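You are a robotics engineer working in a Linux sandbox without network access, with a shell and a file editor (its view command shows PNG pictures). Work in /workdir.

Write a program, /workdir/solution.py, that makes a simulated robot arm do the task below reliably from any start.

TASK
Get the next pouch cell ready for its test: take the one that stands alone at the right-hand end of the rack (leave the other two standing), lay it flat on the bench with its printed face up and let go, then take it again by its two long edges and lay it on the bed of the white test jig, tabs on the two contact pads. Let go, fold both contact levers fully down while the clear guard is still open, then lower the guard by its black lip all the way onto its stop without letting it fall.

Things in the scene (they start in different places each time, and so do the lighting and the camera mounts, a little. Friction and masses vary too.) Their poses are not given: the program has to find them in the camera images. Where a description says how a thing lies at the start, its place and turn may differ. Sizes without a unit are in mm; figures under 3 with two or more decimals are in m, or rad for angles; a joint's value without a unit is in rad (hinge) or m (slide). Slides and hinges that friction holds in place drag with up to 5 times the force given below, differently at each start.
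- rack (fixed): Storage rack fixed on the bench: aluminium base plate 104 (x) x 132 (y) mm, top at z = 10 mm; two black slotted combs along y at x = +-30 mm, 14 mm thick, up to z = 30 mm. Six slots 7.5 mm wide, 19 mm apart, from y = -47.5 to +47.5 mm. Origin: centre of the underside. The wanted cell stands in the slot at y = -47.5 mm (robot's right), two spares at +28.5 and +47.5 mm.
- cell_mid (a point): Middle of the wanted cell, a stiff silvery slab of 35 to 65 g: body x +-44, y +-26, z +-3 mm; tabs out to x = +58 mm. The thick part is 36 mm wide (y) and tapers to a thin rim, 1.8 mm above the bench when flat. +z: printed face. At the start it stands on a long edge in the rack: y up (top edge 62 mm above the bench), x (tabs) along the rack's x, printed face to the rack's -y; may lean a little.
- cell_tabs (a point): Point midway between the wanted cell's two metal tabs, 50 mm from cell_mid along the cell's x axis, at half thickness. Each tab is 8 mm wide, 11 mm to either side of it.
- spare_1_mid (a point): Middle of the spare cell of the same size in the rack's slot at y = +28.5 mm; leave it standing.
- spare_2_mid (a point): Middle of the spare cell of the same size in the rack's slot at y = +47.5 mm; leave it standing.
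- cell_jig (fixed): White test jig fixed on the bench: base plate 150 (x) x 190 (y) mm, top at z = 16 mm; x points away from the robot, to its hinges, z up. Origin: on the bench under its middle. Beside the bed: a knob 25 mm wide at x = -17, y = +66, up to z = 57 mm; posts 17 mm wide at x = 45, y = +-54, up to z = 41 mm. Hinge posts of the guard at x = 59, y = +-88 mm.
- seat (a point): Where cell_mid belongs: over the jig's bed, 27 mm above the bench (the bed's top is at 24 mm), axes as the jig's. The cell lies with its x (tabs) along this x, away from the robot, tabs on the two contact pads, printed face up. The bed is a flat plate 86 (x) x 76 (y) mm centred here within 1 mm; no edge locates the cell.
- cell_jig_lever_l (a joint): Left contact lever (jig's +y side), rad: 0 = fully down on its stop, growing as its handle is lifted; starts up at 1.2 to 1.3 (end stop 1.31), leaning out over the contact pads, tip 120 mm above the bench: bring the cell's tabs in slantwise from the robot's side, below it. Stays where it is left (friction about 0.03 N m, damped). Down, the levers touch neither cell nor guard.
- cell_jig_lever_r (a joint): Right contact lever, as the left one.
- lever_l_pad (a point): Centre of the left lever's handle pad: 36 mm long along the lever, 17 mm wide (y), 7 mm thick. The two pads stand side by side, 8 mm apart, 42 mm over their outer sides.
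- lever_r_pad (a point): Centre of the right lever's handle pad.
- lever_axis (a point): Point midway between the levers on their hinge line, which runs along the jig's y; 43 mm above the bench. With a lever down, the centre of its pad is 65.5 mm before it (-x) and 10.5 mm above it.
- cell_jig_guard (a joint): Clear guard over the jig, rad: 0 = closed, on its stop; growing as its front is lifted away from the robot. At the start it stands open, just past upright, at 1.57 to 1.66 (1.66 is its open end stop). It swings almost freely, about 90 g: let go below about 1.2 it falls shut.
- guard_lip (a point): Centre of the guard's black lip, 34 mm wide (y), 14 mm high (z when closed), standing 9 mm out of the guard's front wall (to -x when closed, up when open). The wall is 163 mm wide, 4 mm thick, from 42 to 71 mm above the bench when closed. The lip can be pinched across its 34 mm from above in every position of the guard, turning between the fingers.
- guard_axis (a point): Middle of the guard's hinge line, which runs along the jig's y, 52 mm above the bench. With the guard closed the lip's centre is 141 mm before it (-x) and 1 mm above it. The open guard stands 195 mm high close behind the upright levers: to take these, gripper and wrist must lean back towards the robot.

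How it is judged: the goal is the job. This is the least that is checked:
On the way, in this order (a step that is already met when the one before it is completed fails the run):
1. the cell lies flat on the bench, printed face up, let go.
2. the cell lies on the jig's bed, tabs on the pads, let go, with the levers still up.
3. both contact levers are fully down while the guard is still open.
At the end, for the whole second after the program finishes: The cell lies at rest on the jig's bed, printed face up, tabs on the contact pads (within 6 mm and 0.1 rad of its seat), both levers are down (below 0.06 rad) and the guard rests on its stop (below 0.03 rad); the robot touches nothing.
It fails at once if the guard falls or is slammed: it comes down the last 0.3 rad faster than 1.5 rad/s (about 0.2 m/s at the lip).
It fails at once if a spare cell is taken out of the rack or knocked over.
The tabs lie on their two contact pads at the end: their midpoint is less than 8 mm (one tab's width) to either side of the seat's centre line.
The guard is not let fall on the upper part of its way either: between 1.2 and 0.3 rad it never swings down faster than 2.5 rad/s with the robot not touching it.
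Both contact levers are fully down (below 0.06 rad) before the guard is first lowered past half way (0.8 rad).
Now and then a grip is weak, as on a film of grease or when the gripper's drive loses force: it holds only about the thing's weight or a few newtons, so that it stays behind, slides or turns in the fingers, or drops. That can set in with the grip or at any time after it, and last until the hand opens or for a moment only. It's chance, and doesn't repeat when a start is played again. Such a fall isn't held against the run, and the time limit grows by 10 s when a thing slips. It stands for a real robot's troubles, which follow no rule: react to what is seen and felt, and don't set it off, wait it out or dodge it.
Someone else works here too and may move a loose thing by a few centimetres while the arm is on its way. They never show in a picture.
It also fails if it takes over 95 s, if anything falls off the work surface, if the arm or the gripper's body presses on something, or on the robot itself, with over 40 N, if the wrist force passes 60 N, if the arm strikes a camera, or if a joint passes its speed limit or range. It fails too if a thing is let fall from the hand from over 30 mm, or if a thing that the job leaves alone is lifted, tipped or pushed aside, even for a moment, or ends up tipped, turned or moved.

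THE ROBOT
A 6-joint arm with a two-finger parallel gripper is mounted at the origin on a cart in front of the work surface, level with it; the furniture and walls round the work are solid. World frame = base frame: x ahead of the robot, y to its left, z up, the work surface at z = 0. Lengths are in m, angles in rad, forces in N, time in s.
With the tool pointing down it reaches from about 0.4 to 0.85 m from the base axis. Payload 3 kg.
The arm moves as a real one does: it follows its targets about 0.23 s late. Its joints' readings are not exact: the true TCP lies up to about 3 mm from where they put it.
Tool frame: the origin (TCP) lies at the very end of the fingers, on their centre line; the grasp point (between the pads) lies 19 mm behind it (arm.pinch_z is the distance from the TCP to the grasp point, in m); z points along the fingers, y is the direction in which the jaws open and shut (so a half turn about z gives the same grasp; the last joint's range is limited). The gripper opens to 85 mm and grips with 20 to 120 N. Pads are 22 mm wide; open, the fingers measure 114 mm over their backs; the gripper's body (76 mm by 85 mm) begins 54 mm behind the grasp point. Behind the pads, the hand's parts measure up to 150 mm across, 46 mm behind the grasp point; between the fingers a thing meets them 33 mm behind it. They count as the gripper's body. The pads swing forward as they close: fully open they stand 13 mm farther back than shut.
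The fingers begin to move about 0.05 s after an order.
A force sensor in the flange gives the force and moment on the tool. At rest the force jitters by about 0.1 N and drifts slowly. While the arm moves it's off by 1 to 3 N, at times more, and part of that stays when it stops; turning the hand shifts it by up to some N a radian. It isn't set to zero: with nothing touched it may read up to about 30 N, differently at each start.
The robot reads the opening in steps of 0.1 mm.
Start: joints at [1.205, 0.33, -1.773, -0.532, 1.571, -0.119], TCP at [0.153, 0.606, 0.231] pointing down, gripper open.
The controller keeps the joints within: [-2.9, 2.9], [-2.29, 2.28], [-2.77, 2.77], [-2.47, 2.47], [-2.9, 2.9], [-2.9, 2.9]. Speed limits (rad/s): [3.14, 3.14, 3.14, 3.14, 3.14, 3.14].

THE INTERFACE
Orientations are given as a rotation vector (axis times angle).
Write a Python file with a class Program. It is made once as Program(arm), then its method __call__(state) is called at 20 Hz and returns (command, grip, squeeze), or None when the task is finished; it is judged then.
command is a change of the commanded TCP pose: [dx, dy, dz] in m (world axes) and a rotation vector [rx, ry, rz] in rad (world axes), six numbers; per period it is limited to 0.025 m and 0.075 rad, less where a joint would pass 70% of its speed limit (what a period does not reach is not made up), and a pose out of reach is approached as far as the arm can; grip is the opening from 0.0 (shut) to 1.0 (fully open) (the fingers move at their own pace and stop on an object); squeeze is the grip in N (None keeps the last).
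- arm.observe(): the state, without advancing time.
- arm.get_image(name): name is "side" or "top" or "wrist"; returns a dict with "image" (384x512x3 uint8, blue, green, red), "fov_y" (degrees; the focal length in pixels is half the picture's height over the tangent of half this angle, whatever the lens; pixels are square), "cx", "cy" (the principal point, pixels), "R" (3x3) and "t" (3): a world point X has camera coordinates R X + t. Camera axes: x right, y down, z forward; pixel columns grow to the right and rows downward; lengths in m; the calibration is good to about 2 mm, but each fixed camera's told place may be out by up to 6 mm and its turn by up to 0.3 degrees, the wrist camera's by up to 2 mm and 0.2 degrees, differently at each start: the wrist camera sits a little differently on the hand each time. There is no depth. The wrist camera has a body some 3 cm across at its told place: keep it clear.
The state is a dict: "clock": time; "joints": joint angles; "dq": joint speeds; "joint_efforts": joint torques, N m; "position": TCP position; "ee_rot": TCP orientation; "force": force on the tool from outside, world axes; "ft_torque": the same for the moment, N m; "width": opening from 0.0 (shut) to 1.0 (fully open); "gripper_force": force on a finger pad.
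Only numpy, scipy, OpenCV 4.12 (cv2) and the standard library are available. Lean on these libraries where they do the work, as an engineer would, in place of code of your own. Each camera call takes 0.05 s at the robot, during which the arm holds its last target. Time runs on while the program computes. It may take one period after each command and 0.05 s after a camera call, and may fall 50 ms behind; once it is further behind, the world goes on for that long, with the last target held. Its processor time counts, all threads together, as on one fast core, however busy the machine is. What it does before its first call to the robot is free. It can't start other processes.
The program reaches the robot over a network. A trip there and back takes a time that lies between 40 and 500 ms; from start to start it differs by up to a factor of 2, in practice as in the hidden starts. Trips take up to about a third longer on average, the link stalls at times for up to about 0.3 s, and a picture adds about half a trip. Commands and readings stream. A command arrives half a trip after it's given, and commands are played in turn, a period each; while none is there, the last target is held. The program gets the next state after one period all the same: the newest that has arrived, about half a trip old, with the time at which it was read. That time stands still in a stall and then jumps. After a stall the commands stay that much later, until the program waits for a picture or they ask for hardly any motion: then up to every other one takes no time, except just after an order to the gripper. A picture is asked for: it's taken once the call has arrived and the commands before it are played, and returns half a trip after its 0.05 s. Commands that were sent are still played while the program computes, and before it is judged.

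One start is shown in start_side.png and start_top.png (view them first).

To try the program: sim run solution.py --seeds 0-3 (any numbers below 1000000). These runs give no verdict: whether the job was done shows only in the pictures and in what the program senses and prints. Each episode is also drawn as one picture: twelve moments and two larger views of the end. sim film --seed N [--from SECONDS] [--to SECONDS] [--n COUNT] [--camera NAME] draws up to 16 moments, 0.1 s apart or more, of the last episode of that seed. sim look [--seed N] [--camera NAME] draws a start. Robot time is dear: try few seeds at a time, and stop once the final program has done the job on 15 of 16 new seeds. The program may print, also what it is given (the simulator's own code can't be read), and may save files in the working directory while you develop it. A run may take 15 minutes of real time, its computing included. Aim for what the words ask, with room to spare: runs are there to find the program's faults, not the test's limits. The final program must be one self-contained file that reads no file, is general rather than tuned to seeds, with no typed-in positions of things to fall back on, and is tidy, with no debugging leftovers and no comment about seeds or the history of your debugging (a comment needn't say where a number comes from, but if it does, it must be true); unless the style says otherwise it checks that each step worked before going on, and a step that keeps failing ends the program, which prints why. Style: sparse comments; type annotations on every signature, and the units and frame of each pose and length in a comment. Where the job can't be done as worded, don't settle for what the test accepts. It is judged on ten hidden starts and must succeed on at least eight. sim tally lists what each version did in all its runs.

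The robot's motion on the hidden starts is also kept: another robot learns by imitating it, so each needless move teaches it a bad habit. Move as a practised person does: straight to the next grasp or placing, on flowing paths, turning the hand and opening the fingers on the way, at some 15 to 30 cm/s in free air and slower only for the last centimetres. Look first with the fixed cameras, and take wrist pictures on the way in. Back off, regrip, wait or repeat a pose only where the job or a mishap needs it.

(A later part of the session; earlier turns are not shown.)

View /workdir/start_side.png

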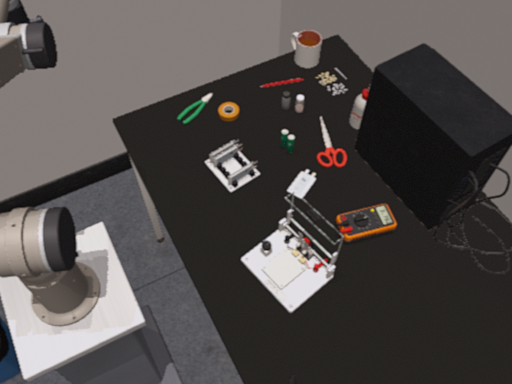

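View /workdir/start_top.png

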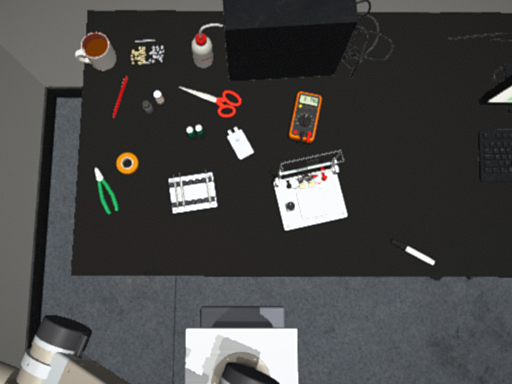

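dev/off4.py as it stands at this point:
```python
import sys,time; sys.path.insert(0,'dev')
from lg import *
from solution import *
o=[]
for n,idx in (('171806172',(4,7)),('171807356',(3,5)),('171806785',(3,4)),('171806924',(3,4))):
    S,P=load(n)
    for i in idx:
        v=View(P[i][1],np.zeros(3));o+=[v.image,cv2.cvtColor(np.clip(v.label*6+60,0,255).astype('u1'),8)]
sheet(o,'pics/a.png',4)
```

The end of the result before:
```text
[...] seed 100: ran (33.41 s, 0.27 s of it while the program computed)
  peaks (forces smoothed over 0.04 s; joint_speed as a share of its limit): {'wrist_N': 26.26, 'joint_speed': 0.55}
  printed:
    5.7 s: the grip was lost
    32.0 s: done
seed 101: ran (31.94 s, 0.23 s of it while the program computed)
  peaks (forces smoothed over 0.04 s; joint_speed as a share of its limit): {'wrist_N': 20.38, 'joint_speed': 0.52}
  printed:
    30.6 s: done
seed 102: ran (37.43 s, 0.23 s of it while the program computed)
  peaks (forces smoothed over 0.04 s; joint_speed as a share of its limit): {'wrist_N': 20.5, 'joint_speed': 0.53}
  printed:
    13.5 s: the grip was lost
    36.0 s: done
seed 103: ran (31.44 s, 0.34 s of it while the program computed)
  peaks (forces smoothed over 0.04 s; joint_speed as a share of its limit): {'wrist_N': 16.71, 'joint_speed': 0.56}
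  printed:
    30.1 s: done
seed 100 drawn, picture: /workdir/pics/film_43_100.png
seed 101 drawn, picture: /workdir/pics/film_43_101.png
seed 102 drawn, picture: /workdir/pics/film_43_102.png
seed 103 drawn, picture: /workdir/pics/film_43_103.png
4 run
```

```bash
cd /workdir && cat > dev/ends.py <<'E'
import sys,glob,cv2,numpy as np,os
ims=[]
for s in sys.argv[1:]:
    f=max(glob.glob(f'pics/film_*_{s}.png'),key=os.path.getmtime); im=cv2.imread(f)[675:].copy(); cv2.putText(im,s,(10,60),0,1.2,(0,255,0),2); ims.append(cv2.resize(im,None,fx=.85,fy=.85,interpolation=cv2.INTER_AREA))
cv2.imwrite('pics/a.png',np.vstack([np.hstack(ims[i:i+2]) for i in range(0,len(ims),2)]))
E
python3 dev/ends.py 100 101 102 103
```

View /workdir/pics/a.png

```bash
cd /workdir && sim film --seed 102 --from 12 --to 18 --n 16 --camera wrist
```

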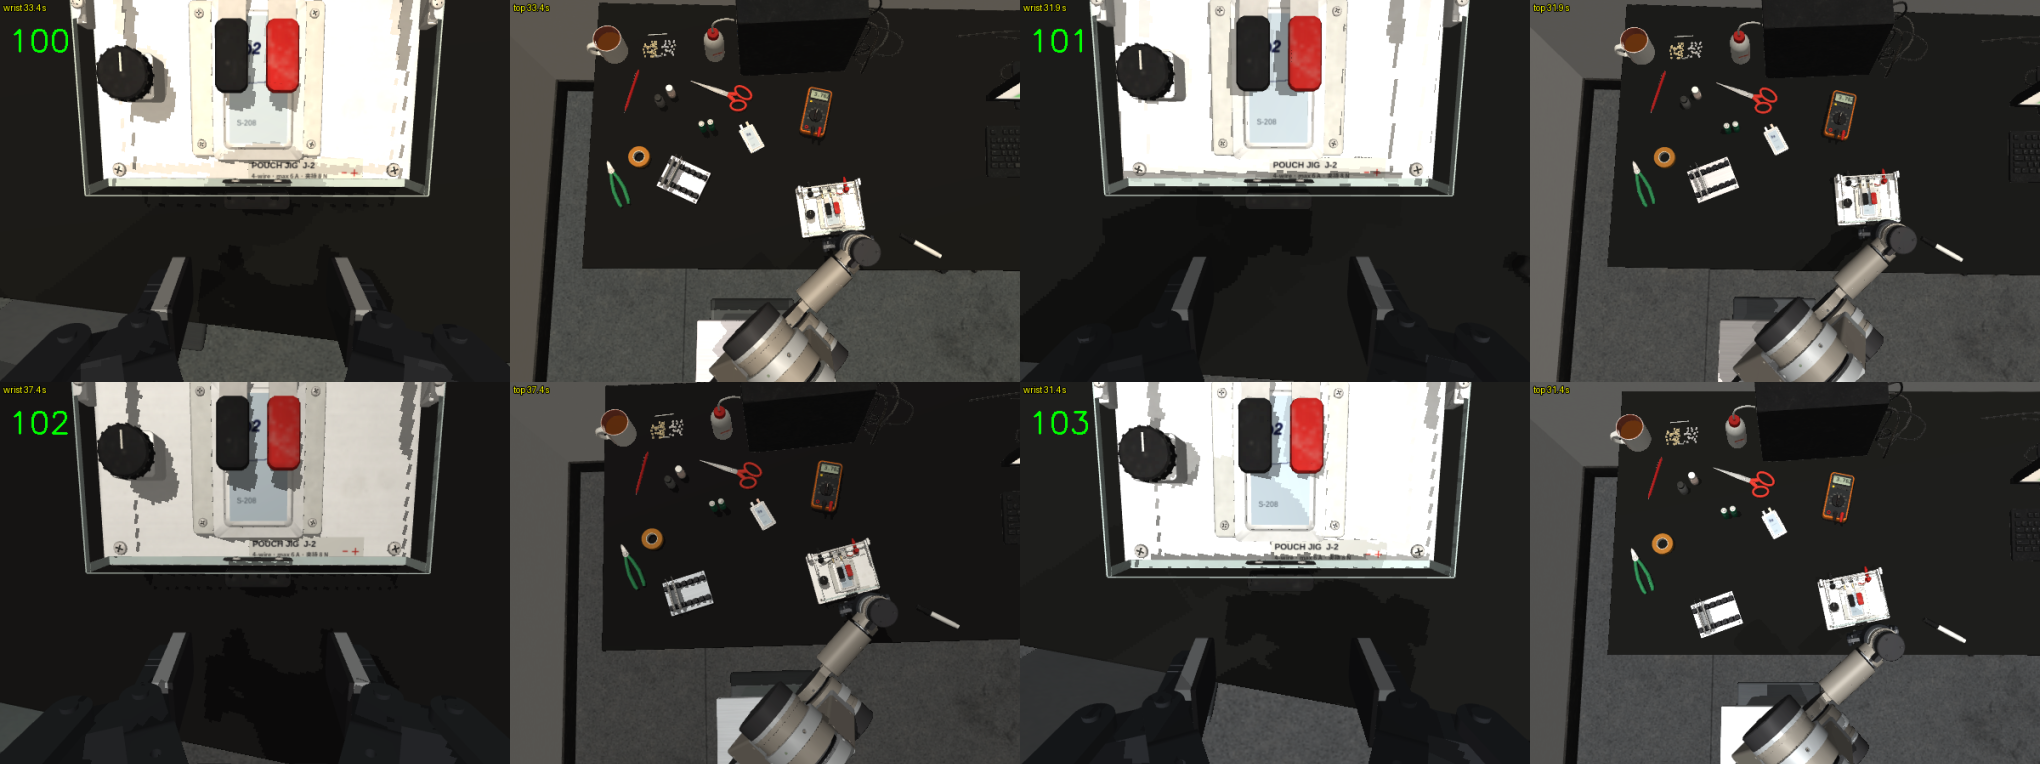

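```text
picture: /workdir/pics/part_2_102.png
```

View /workdir/pics/part_2_102.png

```bash
cd /workdir && sim run solution.py --seeds 104-107; python3 dev/ends.py 104 105 106 107
```

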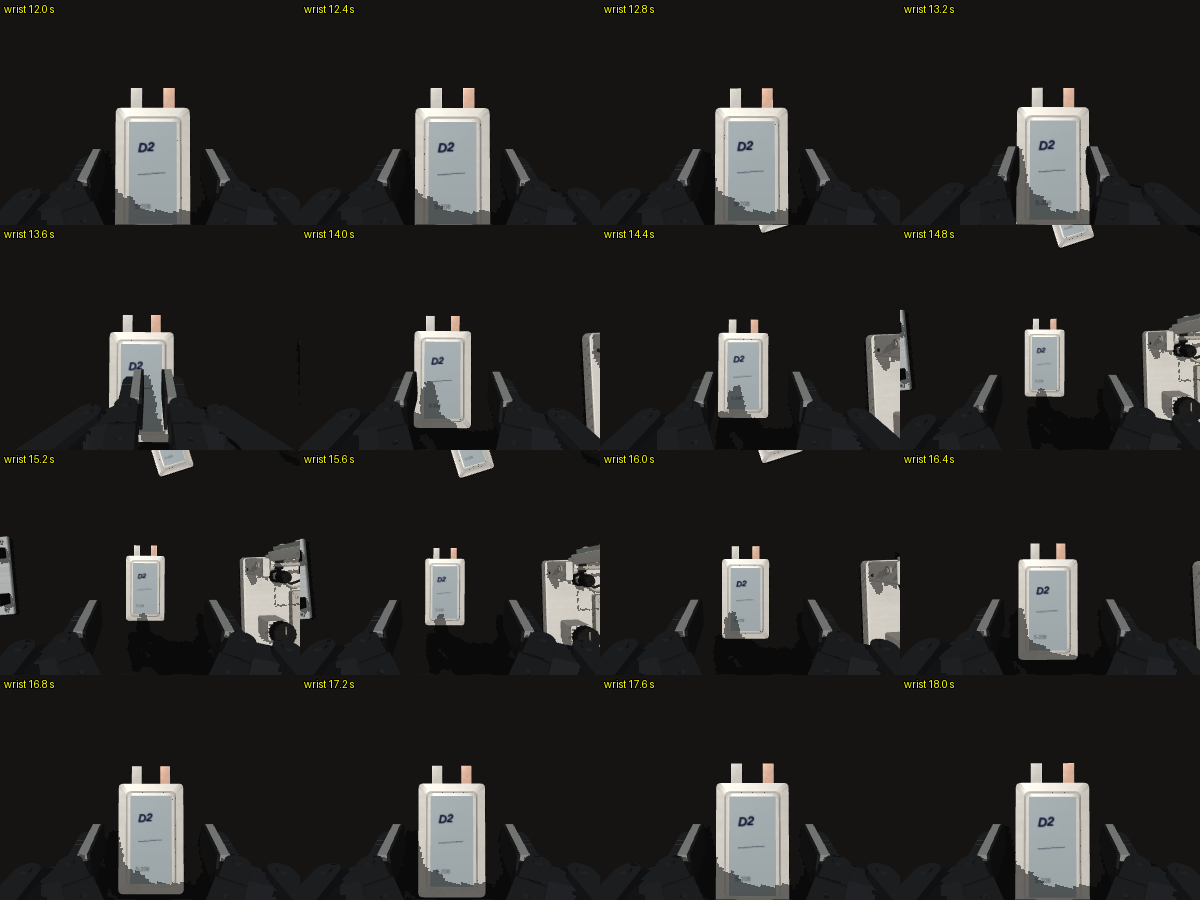

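```text
seed 104: ran (30.74 s, 0.33 s of it while the program computed)
  peaks (forces smoothed over 0.04 s; joint_speed as a share of its limit): {'wrist_N': 20.08, 'joint_speed': 0.5}
  printed:
    29.4 s: done
seed 105: ran (31.32 s, 0.22 s of it while the program computed)
  peaks (forces smoothed over 0.04 s; joint_speed as a share of its limit): {'wrist_N': 31.24, 'joint_speed': 0.55}
  printed:
    29.9 s: done
seed 106: ran (30.25 s, 0.23 s of it while the program computed)
  peaks (forces smoothed over 0.04 s; joint_speed as a share of its limit): {'wrist_N': 26.06, 'joint_speed': 0.49}
  printed:
    28.9 s: done
seed 107: ran (31.18 s, 0.38 s of it while the program computed)
  peaks (forces smoothed over 0.04 s; joint_speed as a share of its limit): {'wrist_N': 28.52, 'joint_speed': 0.39}
  printed:
    29.8 s: done
seed 104 drawn, picture: /workdir/pics/film_47_104.png
seed 105 drawn, picture: /workdir/pics/film_47_105.png
seed 106 drawn, picture: /workdir/pics/film_47_106.png
seed 107 drawn, picture: /workdir/pics/film_47_107.png
4 run
```

View /workdir/pics/a.png

```bash
cd /workdir && sim run solution.py --seeds 108-111
```

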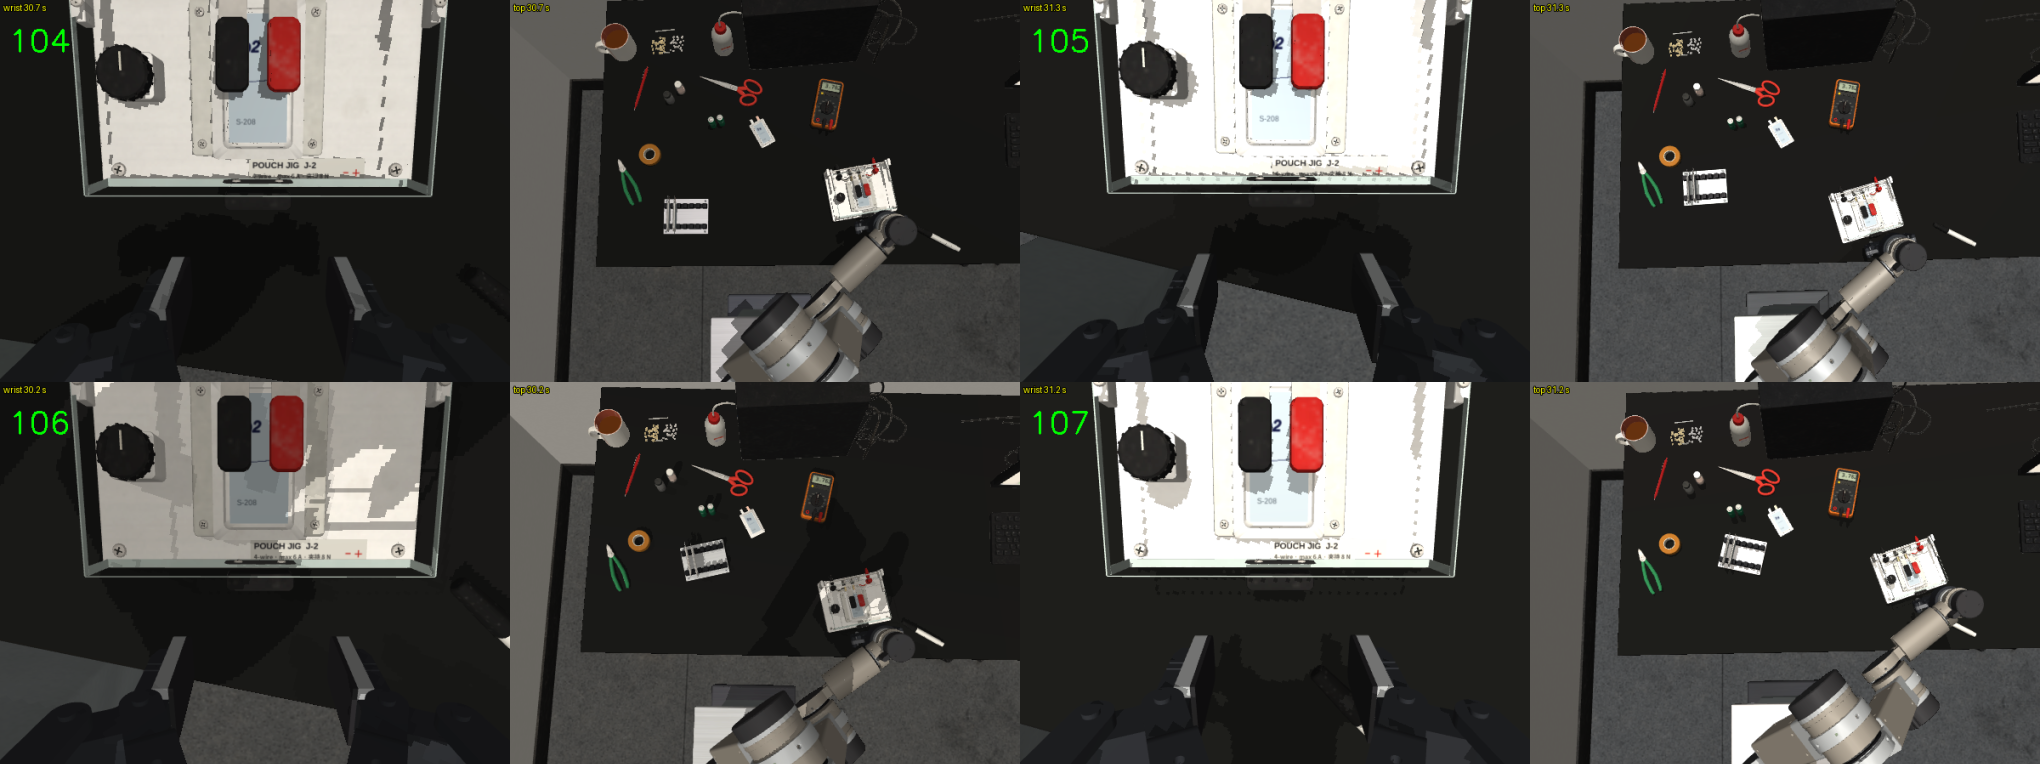

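```text
seed 108: ran (31.87 s, 0.28 s of it while the program computed)
  peaks (forces smoothed over 0.04 s; joint_speed as a share of its limit): {'wrist_N': 18.92, 'joint_speed': 0.56}
  printed:
    30.5 s: done
seed 109: ran (30.6 s, 0.32 s of it while the program computed)
  peaks (forces smoothed over 0.04 s; joint_speed as a share of its limit): {'wrist_N': 24.35, 'joint_speed': 0.45}
  printed:
    29.2 s: done
seed 110: ran (31.67 s, 0.18 s of it while the program computed)
  peaks (forces smoothed over 0.04 s; joint_speed as a share of its limit): {'wrist_N': 37.4, 'joint_speed': 0.58}
  printed:
    30.2 s: done
seed 111: ran (30.85 s, 0.14 s of it while the program computed)
  peaks (forces smoothed over 0.04 s; joint_speed as a share of its limit): {'wrist_N': 25.32, 'joint_speed': 0.57}
  printed:
    29.4 s: done
seed 108 drawn, picture: /workdir/pics/film_51_108.png
seed 109 drawn, picture: /workdir/pics/film_51_109.png
seed 110 drawn, picture: /workdir/pics/film_51_110.png
seed 111 drawn, picture: /workdir/pics/film_51_111.png
4 run
```

```bash
cd /workdir && sim run solution.py --seeds 112-115; python3 dev/ends.py 108 109 110 111 112 113 114 115; sim tally
```

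View /workdir/pics/a.png

```text
seed 112: ran (33.64 s, 0.33 s of it while the program computed)
  peaks (forces smoothed over 0.04 s; joint_speed as a share of its limit): {'wrist_N': 21.95, 'joint_speed': 0.55}
  printed:
    5.1 s: the grip was lost
    32.2 s: done
seed 113: ran (29.83 s, 0.09 s of it while the program computed)
  peaks (forces smoothed over 0.04 s; joint_speed as a share of its limit): {'wrist_N': 29.21, 'joint_speed': 0.44}
  printed:
    28.5 s: done
seed 114: ran (31.99 s, 0.23 s of it while the program computed)
  peaks (forces smoothed over 0.04 s; joint_speed as a share of its limit): {'wrist_N': 20.41, 'joint_speed': 0.48}
  printed:
    30.6 s: done
seed 115: ran (31.32 s, 0.33 s of it while the program computed)
  peaks (forces smoothed over 0.04 s; joint_speed as a share of its limit): {'wrist_N': 30.63, 'joint_speed': 0.57}
  printed:
    29.9 s: done
seed 112 drawn, picture: /workdir/pics/film_55_112.png
seed 113 drawn, picture: /workdir/pics/film_55_113.png
seed 114 drawn, picture: /workdir/pics/film_55_114.png
seed 115 drawn, picture: /workdir/pics/film_55_115.png
4 run
version 1, dev/dump.py: 8 runs, on seeds 0-7; peak wrist force 0 N, highest fall 0 mm, largest shift of a thing to be left alone 0 mm
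version 2, dev/explore.py: 1 runs, on seeds 1; peak wrist force 1 N, highest fall 0 mm, largest shift of a thing to be left alone 0 mm
version 3, dev/run.py: 25 runs, on seeds 1-14; peak wrist force 66 N, highest fall 30 mm, largest shift of a thing to be left alone 0 mm
version 4, dev/spin.py: 1 runs, on seeds 1; peak wrist force 1 N, highest fall 0 mm, largest shift of a thing to be left alone 0 mm
version 5, dev/fault.py: 4 runs, on seeds 15-18; peak wrist force 32 N, highest fall 46 mm, largest shift of a thing to be left alone 0 mm
version 6, solution.py as it stands: 16 runs, on seeds 100-115; peak wrist force 37 N, highest fall 2 mm, largest shift of a thing to be left alone 0 mm
```

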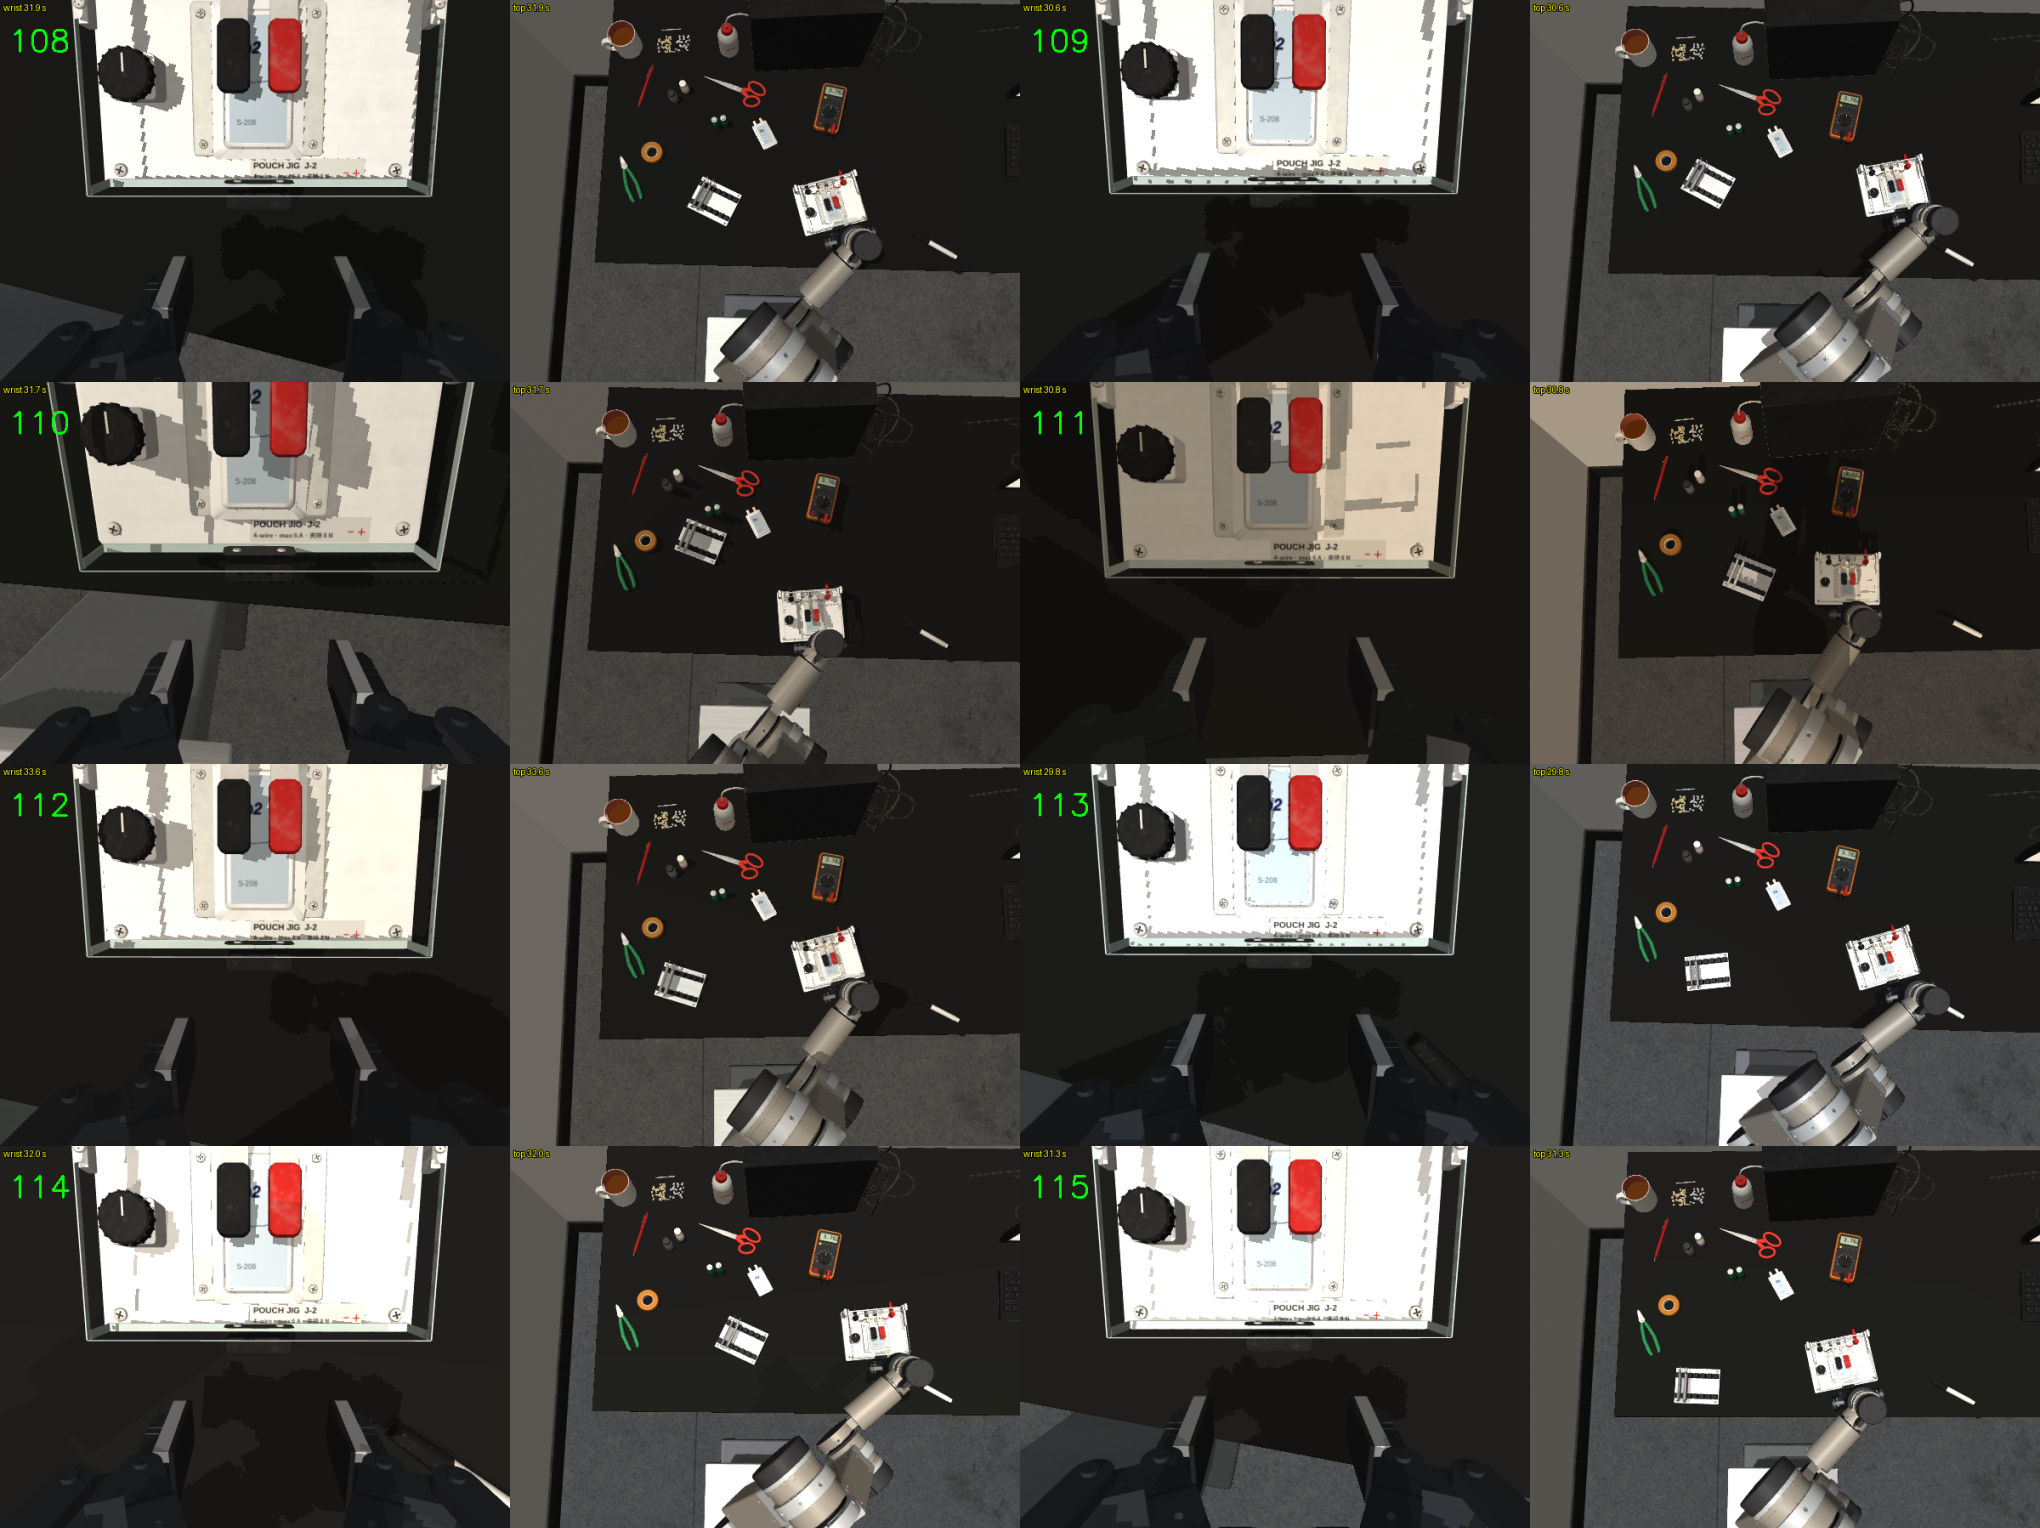

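```bash
cd /workdir && sim film --seed 110 --from 13 --to 30 --n 16 --camera wrist; grep -n -i "seed\|debug\|open(" solution.py; wc -l solution.py
```

```text
picture: /workdir/pics/part_3_110.png
560:    def open(self, gap: float) -> None:
568:        self.open(gap)
577:        self.open(0.0)
716:        hand.open(0.007)
925:        hand.open(hand.gap + (hand.pad_force - 10) / PAD_STIFFNESS)
937 solution.py
```

View /workdir/pics/part_3_110.png

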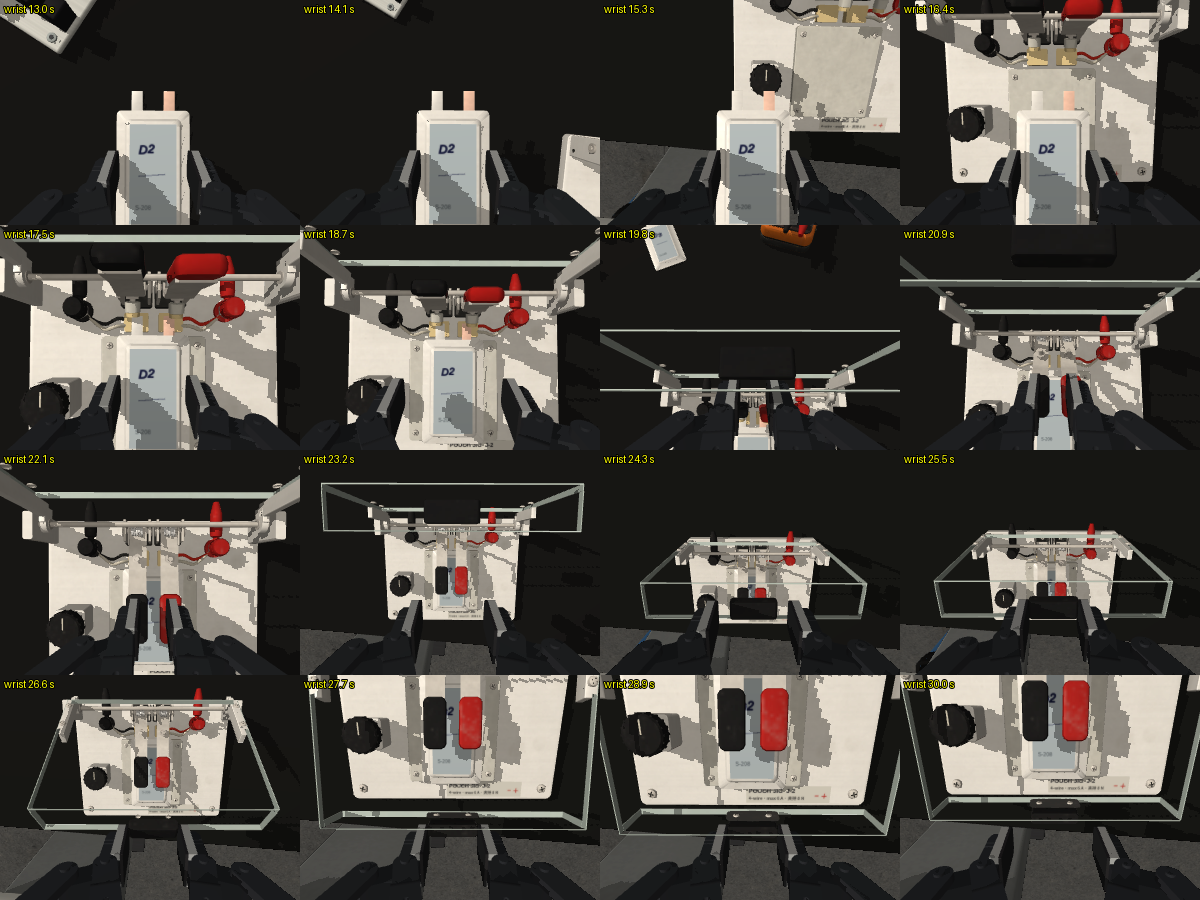

